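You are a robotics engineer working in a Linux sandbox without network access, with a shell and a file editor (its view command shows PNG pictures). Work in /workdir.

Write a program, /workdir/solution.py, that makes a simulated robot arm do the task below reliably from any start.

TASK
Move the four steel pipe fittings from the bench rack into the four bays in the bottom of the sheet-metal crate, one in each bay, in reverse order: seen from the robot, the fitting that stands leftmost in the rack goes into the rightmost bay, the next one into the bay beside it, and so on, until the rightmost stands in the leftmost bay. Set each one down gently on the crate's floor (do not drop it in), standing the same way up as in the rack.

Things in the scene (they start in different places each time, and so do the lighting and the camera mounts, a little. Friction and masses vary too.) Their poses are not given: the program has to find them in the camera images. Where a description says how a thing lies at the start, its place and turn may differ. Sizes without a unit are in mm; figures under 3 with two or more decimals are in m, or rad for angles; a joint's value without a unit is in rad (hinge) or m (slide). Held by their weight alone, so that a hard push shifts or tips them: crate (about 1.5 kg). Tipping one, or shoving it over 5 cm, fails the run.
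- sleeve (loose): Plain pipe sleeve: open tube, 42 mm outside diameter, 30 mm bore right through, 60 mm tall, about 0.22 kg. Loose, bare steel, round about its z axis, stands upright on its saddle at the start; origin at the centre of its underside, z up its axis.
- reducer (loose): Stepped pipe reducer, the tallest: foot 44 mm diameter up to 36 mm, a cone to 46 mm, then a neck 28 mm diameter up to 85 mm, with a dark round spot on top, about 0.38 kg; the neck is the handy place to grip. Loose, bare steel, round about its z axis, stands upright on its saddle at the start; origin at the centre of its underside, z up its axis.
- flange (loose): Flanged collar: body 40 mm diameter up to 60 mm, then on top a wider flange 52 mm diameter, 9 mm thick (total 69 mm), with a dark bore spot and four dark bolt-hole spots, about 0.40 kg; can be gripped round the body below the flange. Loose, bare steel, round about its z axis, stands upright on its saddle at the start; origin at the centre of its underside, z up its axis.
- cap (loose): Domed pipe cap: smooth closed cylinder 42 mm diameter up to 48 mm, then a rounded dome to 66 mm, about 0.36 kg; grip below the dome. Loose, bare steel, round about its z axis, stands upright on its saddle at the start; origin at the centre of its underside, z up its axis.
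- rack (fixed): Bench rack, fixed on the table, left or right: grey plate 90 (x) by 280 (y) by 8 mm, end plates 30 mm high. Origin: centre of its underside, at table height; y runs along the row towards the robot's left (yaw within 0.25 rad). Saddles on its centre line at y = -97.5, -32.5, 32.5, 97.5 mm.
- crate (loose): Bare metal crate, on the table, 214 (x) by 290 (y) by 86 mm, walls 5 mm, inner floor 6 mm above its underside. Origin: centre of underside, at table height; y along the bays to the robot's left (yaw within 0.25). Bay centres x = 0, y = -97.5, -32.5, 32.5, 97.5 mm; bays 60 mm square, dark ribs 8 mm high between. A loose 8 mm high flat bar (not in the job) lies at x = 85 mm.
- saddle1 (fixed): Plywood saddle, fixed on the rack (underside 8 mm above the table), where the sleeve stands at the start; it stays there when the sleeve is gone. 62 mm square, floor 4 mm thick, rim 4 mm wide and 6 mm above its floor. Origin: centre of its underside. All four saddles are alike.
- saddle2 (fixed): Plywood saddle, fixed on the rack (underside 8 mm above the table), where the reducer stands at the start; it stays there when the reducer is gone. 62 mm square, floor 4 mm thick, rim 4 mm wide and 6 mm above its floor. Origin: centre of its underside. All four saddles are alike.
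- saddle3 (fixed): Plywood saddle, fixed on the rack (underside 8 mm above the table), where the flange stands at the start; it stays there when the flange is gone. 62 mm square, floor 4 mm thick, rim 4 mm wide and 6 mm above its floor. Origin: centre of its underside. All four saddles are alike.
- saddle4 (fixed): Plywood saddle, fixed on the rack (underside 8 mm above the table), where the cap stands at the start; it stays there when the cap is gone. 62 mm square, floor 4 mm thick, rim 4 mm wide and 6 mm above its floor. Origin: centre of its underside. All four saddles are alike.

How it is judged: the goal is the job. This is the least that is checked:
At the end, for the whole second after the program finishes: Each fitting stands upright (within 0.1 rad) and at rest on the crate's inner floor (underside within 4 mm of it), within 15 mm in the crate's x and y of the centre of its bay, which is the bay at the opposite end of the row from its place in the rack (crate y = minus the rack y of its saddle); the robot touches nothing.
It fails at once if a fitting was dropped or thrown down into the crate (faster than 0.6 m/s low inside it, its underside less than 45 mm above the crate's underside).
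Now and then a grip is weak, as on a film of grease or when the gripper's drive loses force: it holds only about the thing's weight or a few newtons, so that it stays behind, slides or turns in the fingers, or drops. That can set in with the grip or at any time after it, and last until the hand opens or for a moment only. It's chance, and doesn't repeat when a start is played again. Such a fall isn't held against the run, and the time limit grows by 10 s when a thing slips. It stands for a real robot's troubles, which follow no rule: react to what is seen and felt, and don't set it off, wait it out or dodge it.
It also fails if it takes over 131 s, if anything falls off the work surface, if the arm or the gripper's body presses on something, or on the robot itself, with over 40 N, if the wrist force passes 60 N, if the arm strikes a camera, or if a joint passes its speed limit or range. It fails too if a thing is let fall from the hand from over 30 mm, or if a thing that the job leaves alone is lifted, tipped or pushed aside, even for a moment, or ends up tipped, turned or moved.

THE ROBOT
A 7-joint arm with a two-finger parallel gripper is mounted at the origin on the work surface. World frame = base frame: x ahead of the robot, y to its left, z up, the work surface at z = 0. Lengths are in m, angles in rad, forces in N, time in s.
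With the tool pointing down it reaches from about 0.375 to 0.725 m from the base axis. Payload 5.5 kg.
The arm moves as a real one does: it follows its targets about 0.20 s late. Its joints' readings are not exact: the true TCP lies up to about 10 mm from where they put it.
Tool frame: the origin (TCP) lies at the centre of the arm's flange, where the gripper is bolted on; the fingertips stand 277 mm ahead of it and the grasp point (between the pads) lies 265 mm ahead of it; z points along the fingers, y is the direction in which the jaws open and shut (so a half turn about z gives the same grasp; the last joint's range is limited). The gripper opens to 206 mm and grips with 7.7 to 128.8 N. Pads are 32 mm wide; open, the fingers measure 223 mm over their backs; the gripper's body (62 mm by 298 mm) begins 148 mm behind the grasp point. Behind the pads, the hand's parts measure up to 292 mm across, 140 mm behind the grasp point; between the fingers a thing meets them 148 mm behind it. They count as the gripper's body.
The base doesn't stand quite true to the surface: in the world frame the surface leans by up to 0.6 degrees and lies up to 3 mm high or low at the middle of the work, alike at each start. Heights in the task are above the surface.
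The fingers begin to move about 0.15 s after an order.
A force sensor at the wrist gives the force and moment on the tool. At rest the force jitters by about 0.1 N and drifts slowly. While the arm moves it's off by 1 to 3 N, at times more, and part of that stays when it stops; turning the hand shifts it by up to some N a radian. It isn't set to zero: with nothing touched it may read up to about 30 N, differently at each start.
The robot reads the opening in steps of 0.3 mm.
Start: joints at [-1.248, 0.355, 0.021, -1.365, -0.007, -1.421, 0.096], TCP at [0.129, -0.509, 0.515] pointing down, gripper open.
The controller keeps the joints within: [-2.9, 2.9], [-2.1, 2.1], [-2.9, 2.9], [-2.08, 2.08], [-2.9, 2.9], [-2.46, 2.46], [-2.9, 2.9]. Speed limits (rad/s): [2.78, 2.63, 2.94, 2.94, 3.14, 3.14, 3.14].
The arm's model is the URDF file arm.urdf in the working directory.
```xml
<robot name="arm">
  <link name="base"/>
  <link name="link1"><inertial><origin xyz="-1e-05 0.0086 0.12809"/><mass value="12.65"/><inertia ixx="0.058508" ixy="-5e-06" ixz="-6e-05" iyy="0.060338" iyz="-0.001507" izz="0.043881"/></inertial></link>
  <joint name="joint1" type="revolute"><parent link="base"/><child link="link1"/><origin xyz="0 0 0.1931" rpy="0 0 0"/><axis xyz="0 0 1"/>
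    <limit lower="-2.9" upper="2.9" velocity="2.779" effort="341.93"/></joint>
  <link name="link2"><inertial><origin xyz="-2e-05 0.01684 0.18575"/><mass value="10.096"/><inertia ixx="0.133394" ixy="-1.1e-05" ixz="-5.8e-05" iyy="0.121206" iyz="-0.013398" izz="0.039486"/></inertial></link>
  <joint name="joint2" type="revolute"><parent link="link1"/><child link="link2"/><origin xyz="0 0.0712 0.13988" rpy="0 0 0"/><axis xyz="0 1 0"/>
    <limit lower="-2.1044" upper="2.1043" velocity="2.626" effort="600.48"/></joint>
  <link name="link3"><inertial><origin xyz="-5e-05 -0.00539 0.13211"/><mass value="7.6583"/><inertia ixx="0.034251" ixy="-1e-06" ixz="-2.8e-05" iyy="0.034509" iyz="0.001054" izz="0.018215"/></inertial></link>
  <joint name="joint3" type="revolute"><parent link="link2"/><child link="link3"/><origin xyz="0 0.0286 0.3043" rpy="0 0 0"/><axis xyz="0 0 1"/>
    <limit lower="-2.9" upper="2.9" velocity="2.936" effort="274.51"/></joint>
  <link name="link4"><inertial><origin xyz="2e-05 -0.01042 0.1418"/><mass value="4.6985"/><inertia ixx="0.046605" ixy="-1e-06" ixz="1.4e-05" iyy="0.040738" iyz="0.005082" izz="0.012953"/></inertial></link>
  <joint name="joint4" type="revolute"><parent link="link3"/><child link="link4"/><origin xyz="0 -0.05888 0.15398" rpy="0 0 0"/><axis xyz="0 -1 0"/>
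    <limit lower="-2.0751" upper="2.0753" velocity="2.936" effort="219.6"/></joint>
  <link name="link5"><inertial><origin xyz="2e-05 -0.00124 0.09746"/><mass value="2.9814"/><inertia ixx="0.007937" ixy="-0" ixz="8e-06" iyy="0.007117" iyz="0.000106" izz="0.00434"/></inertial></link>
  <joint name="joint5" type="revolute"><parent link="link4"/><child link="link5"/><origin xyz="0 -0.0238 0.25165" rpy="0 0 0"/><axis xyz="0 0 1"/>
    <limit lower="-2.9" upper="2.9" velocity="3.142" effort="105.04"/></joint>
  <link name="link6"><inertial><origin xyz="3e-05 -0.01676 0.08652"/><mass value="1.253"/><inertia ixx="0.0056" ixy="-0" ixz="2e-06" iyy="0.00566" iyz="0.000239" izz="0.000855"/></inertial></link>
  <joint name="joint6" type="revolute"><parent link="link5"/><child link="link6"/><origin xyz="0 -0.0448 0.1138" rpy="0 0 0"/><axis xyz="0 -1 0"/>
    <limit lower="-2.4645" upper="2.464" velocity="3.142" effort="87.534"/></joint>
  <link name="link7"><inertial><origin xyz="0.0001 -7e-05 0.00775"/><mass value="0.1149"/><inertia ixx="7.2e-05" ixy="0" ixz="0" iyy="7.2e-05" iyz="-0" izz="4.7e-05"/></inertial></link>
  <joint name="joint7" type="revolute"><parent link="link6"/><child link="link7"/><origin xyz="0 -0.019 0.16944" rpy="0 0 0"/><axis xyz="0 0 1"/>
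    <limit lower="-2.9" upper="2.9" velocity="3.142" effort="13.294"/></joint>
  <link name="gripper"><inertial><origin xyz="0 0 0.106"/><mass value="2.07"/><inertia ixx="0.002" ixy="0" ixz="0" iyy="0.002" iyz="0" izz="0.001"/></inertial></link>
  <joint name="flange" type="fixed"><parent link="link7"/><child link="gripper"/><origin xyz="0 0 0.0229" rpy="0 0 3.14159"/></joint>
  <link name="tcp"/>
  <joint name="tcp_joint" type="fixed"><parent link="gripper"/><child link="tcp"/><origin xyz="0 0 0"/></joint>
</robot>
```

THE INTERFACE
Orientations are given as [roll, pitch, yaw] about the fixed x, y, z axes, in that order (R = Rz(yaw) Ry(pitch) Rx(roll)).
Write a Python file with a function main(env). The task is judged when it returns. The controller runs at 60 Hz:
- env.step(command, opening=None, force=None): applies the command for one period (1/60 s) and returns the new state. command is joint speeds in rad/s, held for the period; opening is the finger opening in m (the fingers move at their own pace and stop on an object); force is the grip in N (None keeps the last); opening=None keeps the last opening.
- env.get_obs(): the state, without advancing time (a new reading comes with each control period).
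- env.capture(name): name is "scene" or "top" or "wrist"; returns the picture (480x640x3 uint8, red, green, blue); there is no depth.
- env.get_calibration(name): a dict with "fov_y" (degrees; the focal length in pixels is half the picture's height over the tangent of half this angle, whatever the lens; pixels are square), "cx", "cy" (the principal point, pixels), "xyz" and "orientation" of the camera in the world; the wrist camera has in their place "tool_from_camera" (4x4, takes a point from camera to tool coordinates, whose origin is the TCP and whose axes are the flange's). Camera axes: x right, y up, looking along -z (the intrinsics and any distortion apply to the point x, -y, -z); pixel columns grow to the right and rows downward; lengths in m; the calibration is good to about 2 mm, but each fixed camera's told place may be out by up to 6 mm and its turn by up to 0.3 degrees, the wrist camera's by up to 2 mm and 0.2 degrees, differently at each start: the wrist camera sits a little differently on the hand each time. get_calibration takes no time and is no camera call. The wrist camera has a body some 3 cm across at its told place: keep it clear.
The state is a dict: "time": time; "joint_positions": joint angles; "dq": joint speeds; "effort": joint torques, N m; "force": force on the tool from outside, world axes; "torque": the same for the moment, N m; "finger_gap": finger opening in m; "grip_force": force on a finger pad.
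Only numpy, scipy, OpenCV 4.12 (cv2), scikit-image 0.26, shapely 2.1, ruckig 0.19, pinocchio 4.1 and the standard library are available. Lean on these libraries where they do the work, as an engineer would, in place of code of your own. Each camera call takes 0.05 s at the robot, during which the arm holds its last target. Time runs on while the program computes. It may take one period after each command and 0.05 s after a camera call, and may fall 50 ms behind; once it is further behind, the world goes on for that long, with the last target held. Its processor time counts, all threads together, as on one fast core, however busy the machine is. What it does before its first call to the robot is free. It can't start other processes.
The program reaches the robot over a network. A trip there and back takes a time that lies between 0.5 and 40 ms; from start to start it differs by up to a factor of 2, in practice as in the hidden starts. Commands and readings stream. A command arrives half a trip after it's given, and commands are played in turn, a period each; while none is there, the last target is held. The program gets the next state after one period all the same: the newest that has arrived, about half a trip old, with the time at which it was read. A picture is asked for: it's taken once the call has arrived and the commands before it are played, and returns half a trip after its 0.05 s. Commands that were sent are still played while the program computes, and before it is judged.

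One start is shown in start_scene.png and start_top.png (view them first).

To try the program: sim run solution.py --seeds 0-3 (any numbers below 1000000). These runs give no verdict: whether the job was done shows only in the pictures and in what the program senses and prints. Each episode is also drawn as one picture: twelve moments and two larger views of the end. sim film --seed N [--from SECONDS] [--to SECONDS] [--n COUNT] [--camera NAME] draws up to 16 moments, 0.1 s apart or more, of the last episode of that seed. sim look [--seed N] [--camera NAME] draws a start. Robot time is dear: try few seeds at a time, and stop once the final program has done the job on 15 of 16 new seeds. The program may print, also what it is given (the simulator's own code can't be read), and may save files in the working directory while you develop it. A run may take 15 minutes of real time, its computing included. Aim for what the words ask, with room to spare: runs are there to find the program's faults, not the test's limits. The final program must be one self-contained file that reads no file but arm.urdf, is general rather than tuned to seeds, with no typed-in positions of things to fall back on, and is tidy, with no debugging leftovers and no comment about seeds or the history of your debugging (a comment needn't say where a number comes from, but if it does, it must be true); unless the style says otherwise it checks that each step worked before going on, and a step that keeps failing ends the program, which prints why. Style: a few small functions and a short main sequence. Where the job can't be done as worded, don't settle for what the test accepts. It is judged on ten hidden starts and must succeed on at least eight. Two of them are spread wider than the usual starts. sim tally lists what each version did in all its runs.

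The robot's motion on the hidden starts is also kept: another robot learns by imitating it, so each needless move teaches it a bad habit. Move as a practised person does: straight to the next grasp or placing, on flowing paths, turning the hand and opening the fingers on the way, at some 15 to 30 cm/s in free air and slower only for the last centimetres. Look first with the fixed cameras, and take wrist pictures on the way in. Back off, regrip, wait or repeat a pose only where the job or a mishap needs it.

View /workdir/start_scene.png

View /workdir/start_top.png

```bash
cd /workdir; ls -la; sim --help; cat arm.urdf | head -5; nproc; python3 --version
```

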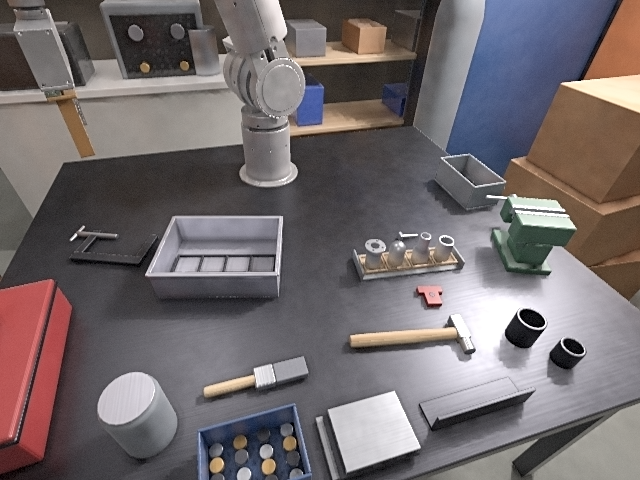

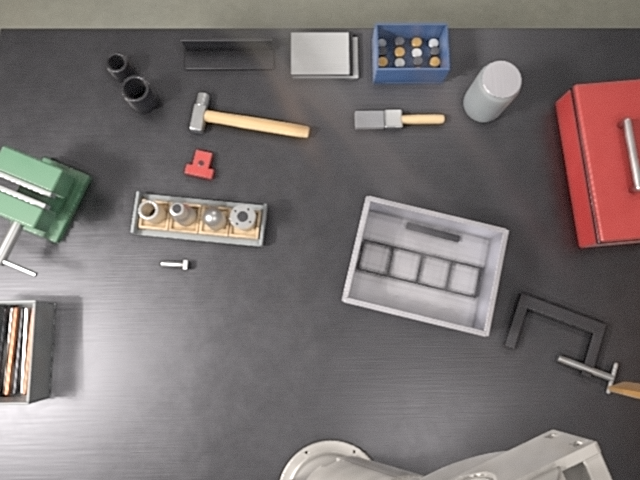

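```text
total 872
drwxr-xr-x  3 agent agent   4096 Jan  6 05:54 .
drwxr-xr-x 23 root  root    4096 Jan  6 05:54 ..
-rw-r--r--  1 agent agent   3485 Jan  1  1970 arm.urdf
drwxr-xr-x  2 agent agent   4096 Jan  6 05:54 pics
-rw-r--r--  1 agent agent 452339 Jan  1  1970 start_scene.png
-rw-r--r--  1 agent agent 420726 Jan  1  1970 start_top.png
usage: sim [-h] {run,look,film,tally} ...

positional arguments:
  {run,look,film,tally}

options:
  -h, --help            show this help message and exit
<robot name="arm">
  <link name="base"/>
  <link name="link1"><inertial><origin xyz="-1e-05 0.0086 0.12809"/><mass value="12.65"/><inertia ixx="0.058508" ixy="-5e-06" ixz="-6e-05" iyy="0.060338" iyz="-0.001507" izz="0.043881"/></inertial></link>
  <joint name="joint1" type="revolute"><parent link="base"/><child link="link1"/><origin xyz="0 0 0.1931" rpy="0 0 0"/><axis xyz="0 0 1"/>
    <limit lower="-2.9" upper="2.9" velocity="2.779" effort="341.93"/></joint>
4
Python 3.13.15
```

```bash
cd /workdir; for c in run look film tally; do sim $c --help; done; ls pics; sim tally
```

```text
usage: sim run [-h] [--seeds SEEDS] [--film] program

positional arguments:
  program

options:
  -h, --help     show this help message and exit
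  --seeds SEEDS
  --film
usage: sim look [-h] [--seed SEED] [--camera CAMERA]

options:
  -h, --help       show this help message and exit
  --seed SEED
  --camera CAMERA
usage: sim film [-h] [--seed SEED] [--from START] [--to STOP] [--n N]
                [--camera CAMERA]

options:
  -h, --help       show this help message and exit
  --seed SEED
  --from START
  --to STOP
  --n N
  --camera CAMERA
usage: sim tally [-h] [program]

positional arguments:
  program

options:
  -h, --help  show this help message and exit
no runs yet
```

```bash
cd /workdir; for s in 1 2 3 4 5 6; do sim look --seed $s; done; sim look --seed 1 --camera wrist; ls -la pics
```

```text
picture: /workdir/pics/look_1.png
picture: /workdir/pics/look_2.png
picture: /workdir/pics/look_3.png
picture: /workdir/pics/look_4.png
picture: /workdir/pics/look_5.png
picture: /workdir/pics/look_6.png
picture: /workdir/pics/look_7.png
total 3048
drwxr-xr-x 2 agent agent   4096 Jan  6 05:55 .
drwxr-xr-x 3 agent agent   4096 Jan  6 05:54 ..
-rw-r--r-- 1 agent agent 448682 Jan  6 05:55 look_1.png
-rw-r--r-- 1 agent agent 459479 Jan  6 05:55 look_2.png
-rw-r--r-- 1 agent agent 463565 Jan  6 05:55 look_3.png
-rw-r--r-- 1 agent agent 457725 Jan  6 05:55 look_4.png
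-rw-r--r-- 1 agent agent 451013 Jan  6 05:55 look_5.png
-rw-r--r-- 1 agent agent 457771 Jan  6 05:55 look_6.png
-rw-r--r-- 1 agent agent 356951 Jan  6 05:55 look_7.png
```

```bash
cd /workdir; for s in 1 2 3 4 5 6 7 8 9 10 11 12; do sim look --seed $s --camera top; done; python3 -c "
import cv2,numpy as np
r=lambda i:cv2.imread(f'pics/look_{i}.png')
cv2.imwrite('a.png',np.vstack([np.hstack([r(1),r(2),r(3)]),np.hstack([r(4),r(5),r(7)])]))
cv2.imwrite('b.png',np.vstack([np.hstack([r(8+3*j+i) for i in range(3)]) for j in range(4)]))
"
```

View /workdir/a.png

View /workdir/b.png

```text
picture: /workdir/pics/look_8.png
picture: /workdir/pics/look_9.png
picture: /workdir/pics/look_10.png
picture: /workdir/pics/look_11.png
picture: /workdir/pics/look_12.png
picture: /workdir/pics/look_13.png
picture: /workdir/pics/look_14.png
picture: /workdir/pics/look_15.png
picture: /workdir/pics/look_16.png
picture: /workdir/pics/look_17.png
picture: /workdir/pics/look_18.png
picture: /workdir/pics/look_19.png
```

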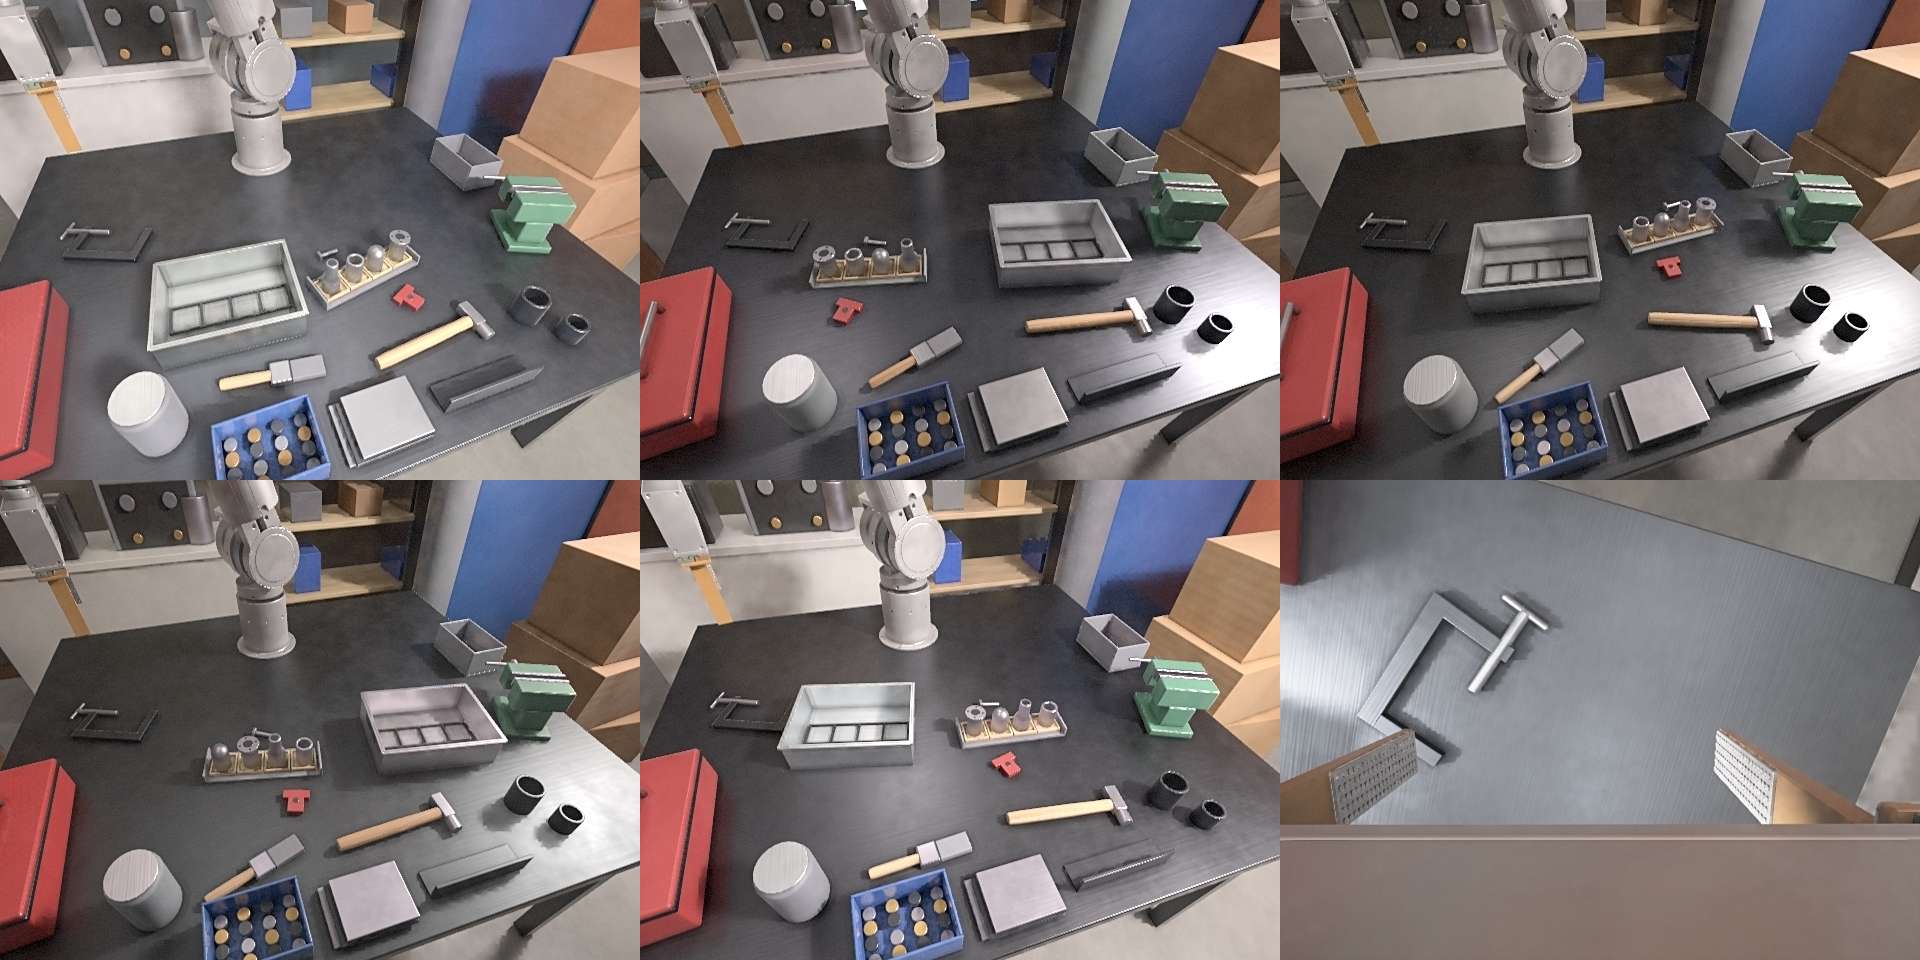

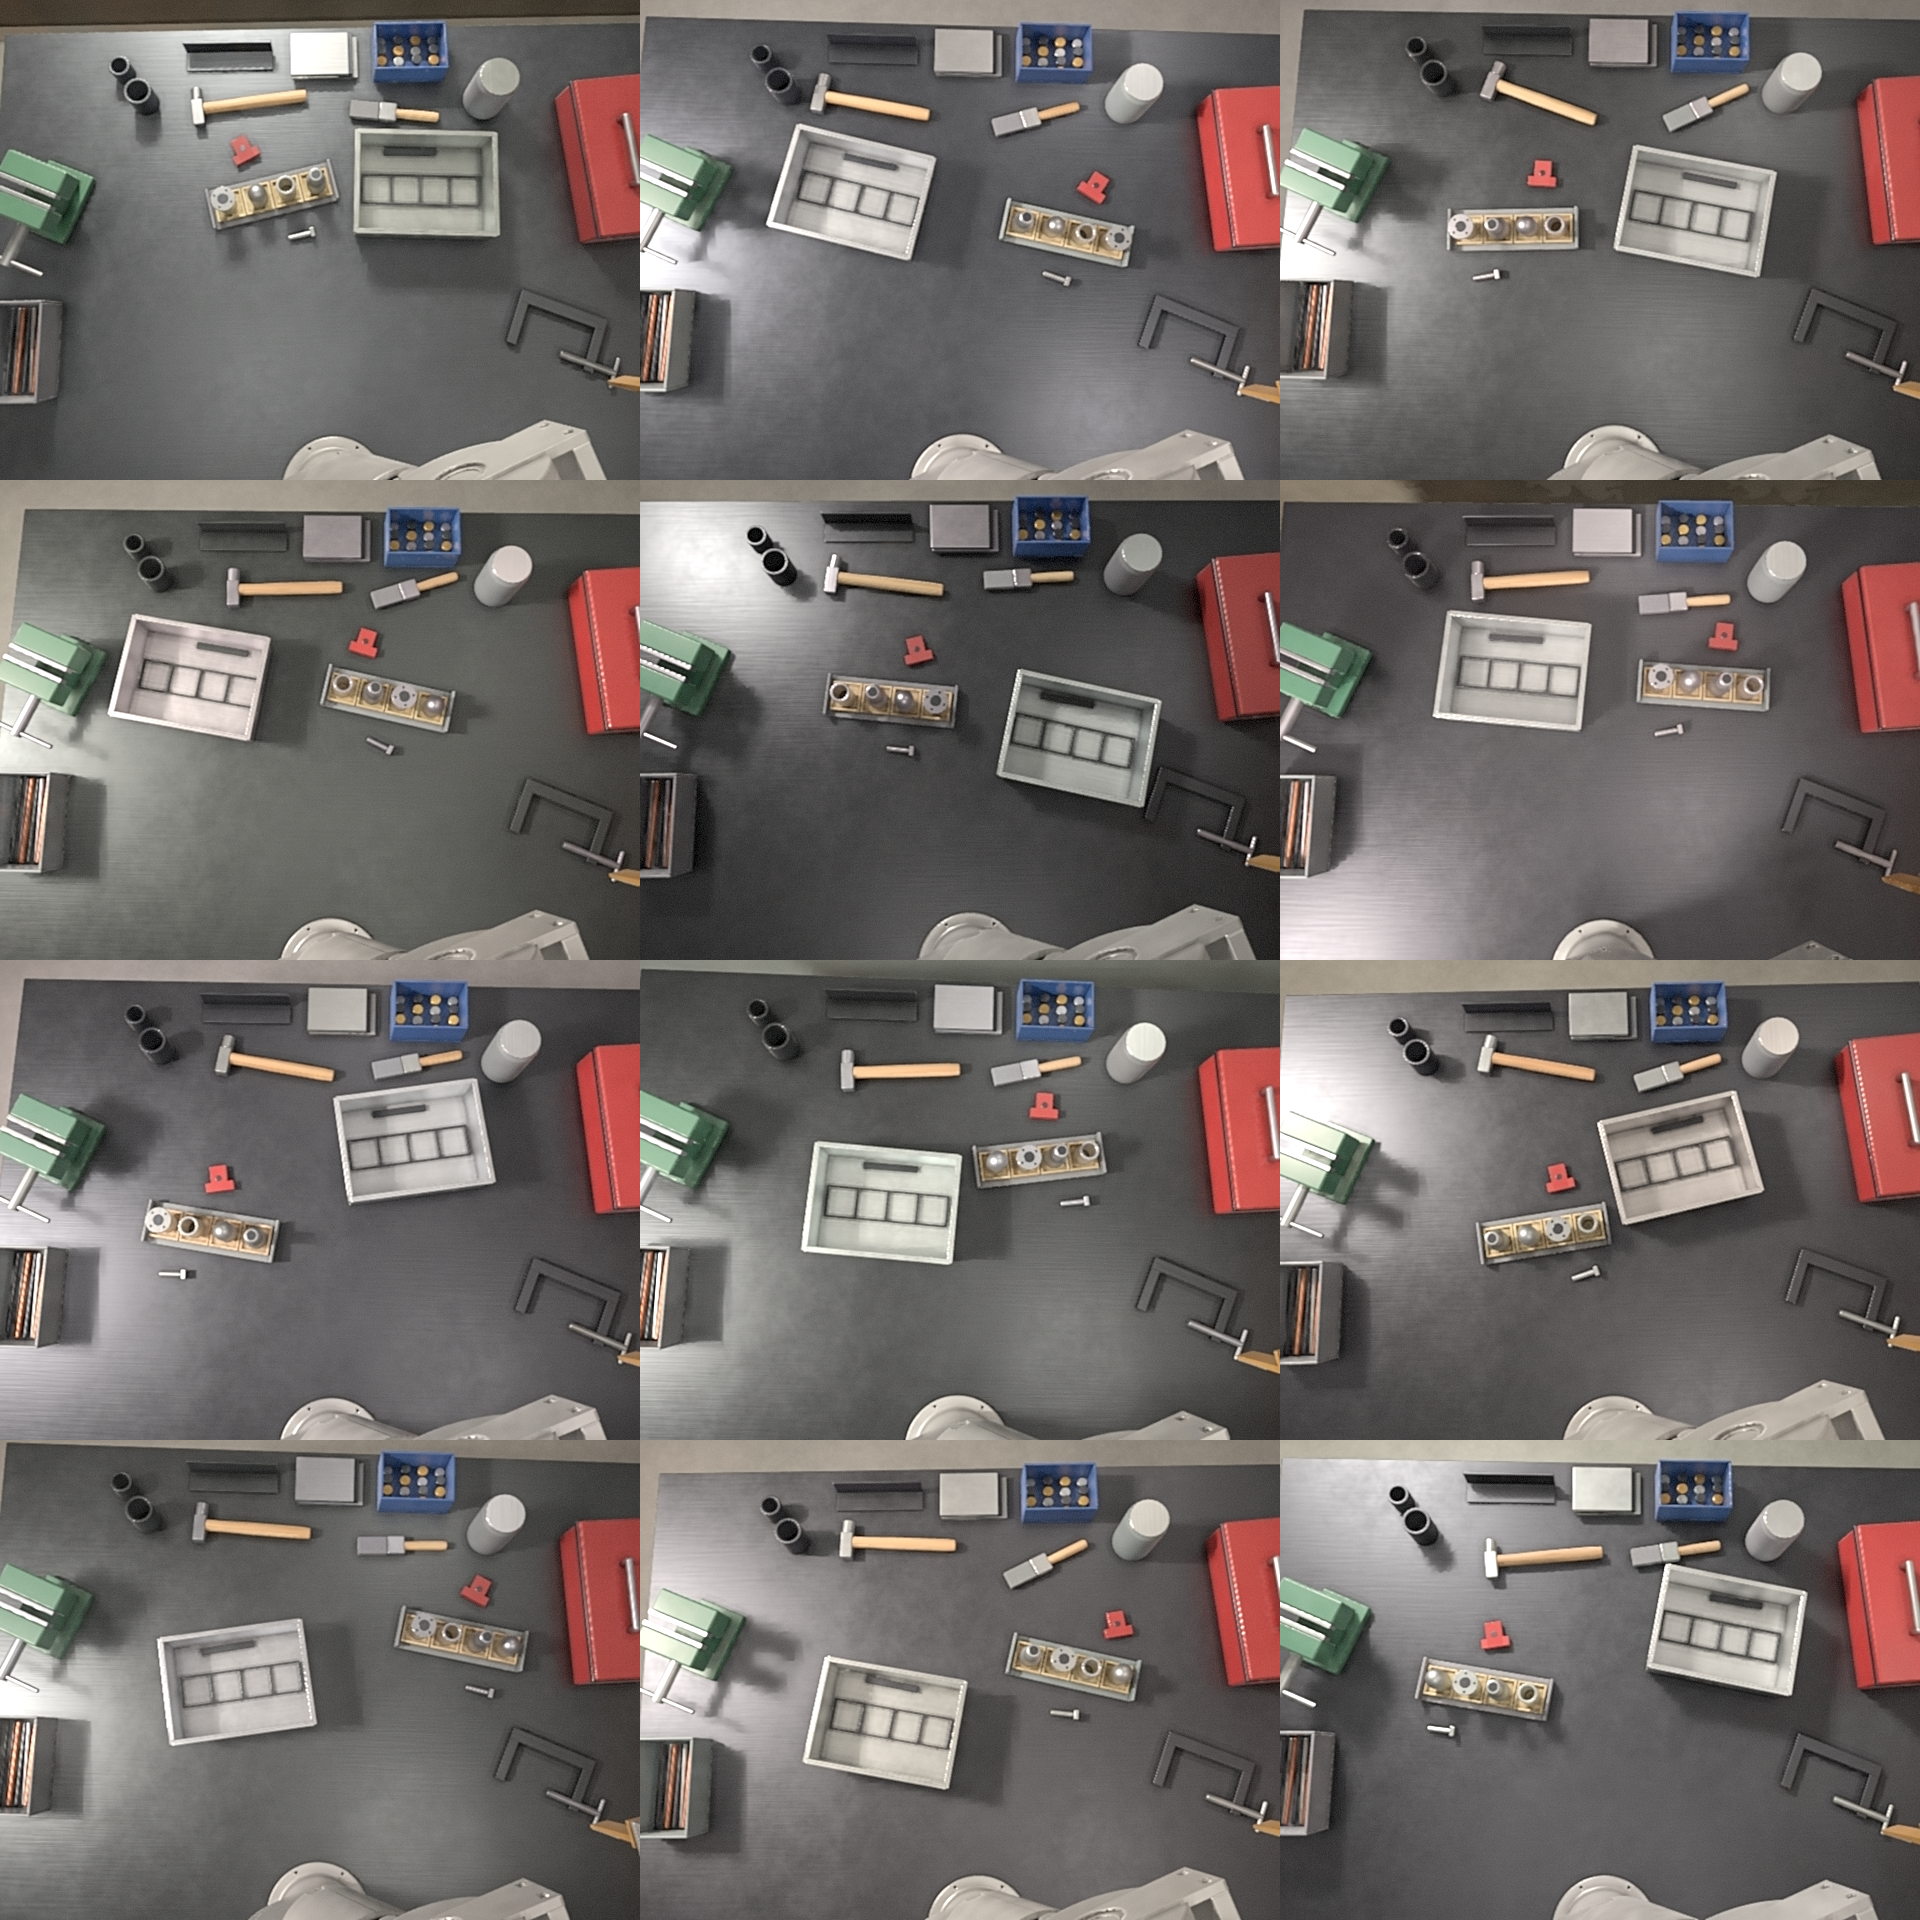

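```bash
cd /workdir; mkdir -p dev data; cat > dev/probe.py <<'E'
import numpy as np, pickle, time, os
def main(env):
    d={}
    for n in ("scene","top","wrist"):
        c=env.get_calibration(n); print(n,c); d[n]=(env.capture(n),c)
    o=env.get_obs(); print(o); d['obs']=o
    print(os.getcwd(), [a for a in dir(env) if not a.startswith('_')])
    pickle.dump(d,open(f'data/p_{time.time():.0f}_{abs(hash(str(d["top"][1])))%10000}.pkl','wb'))
E
sim run dev/probe.py --seeds 1-2; ls data
```

```text
seed 1: ran (1.47 s)
  peaks (forces smoothed over 0.04 s; joint_speed as a share of its limit): {'wrist_N': 0.07, 'joint_speed': 0.0}
  printed:
    scene {'fov_y': 69.52891531153905, 'cx': 313.52904733400675, 'cy': 241.80300730810103, 'xyz': array([ 1.1321912, -0.1825872,  0.642995 ]), 'orientation': array([ 0.81988833, -0.0049486 ,  1.24573727])}
    top {'fov_y': 47.422436932922665, 'cx': 322.92354453836066, 'cy': 237.62036626106664, 'xyz': array([0.35056957, 0.02051278, 1.19354576]), 'orientation': array([ 0.14464779,  0.00319195, -1.59078972])}
    wrist {'fov_y': 63.97804391322502, 'cx': 313.3171817120511, 'cy': 237.24684111869968, 'tool_from_camera': array([[ 5.25997290e-05,  9.79507923e-01,  2.01405627e-01,
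             7.61422539e-02],
           [ 9.99999575e-01,  1.33823147e-04, -9.11993088e-04,
             1.77355903e-02],
           [-9.20257190e-04,  2.01405589e-01, -9.79507500e-01,
             1.98604065e-02],
           [ 0.00000000e+00,  0.00000000e+00,  0.00000000e+00,
             1.00000000e+00]])}
    {'time': 0.175, 'joint_positions': array([-1.24749817,  0.35517935,  0.02126591, -1.36592855, -0.0073298 ,
           -1.42150491,  0.09549653]), 'dq': array([-0.00043699,  0.00030602,  0.00028398,  0.00042772, -0.00027859,
           -0.00022384, -0.00040664]), 'effort': array([ 3.78206174e-01, -7.42761776e+01, -3.32021593e+00,  3.96665160e+01,
           -2.13129021e+00,  3.09736024e-02, -1.14092862e-02]), 'force': array([ 1.08270823, -6.80206795, -3.13273771]), 'torque': array([ 0.03186046, -0.02149673,  0.04035377]), 'grip_force': 0.0, 'finger_gap': 0.205656}
    /workdir ['PlanningError', 'capture', 'get_calibration', 'get_obs', 'step']
seed 2: ran (1.47 s)
  peaks (forces smoothed over 0.04 s; joint_speed as a share of its limit): {'wrist_N': 0.07, 'joint_speed': 0.0}
  printed:
    scene {'fov_y': 69.52891531153905, 'cx': 313.52904733400675, 'cy': 241.80300730810103, 'xyz': array([ 1.14889251, -0.15500524,  0.66699731]), 'orientation': array([0.79196773, 0.01801363, 1.2994037 ])}
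    top {'fov_y': 47.422436932922665, 'cx': 322.92354453836066, 'cy': 237.62036626106664, 'xyz': array([0.3620397 , 0.03747055, 1.19875856]), 'orientation': array([ 0.13972662, -0.02737143, -1.55610842])}
    wrist {'fov_y': 63.97804391322502, 'cx': 313.3171817120511, 'cy': 237.24684111869968, 'tool_from_camera': array([[ 5.25997290e-05,  9.79507923e-01,  2.01405627e-01,
             7.61421609e-02],
           [ 9.99999575e-01,  1.33823147e-04, -9.11993088e-04,
             1.77345511e-02],
           [-9.20257190e-04,  2.01405589e-01, -9.79507500e-01,
             1.98607074e-02],
           [ 0.00000000e+00,  0.00000000e+00,  0.00000000e+00,
             1.00000000e+00]])}
    {'time': 0.175, 'joint_positions': array([-1.24750766,  0.35516794,  0.02126846, -1.36593136, -0.00733904,
           -1.42150227,  0.095513  ]), 'dq': array([ 5.49522442e-04,  4.58928959e-04,  7.05265767e-04,  1.05880923e-04,
           -7.91983216e-04,  8.59270605e-05,  1.66175595e-04]), 'effort': array([ 3.77311451e-01, -7.42232821e+01, -3.18343169e+00,  3.95543211e+01,
           -2.10317703e+00,  8.93117739e-02, -6.82068265e-02]), 'force': array([ -0.28672733,  -2.68953156, -10.08364255]), 'torque': array([ 0.03318966, -0.15204329,  0.05213231]), 'grip_force': 0.0, 'finger_gap': 0.205656}
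    /workdir ['PlanningError', 'capture', 'get_calibration', 'get_obs', 'step']
2 run
p_1799215011_4114.pkl
p_1799215011_8261.pkl
```

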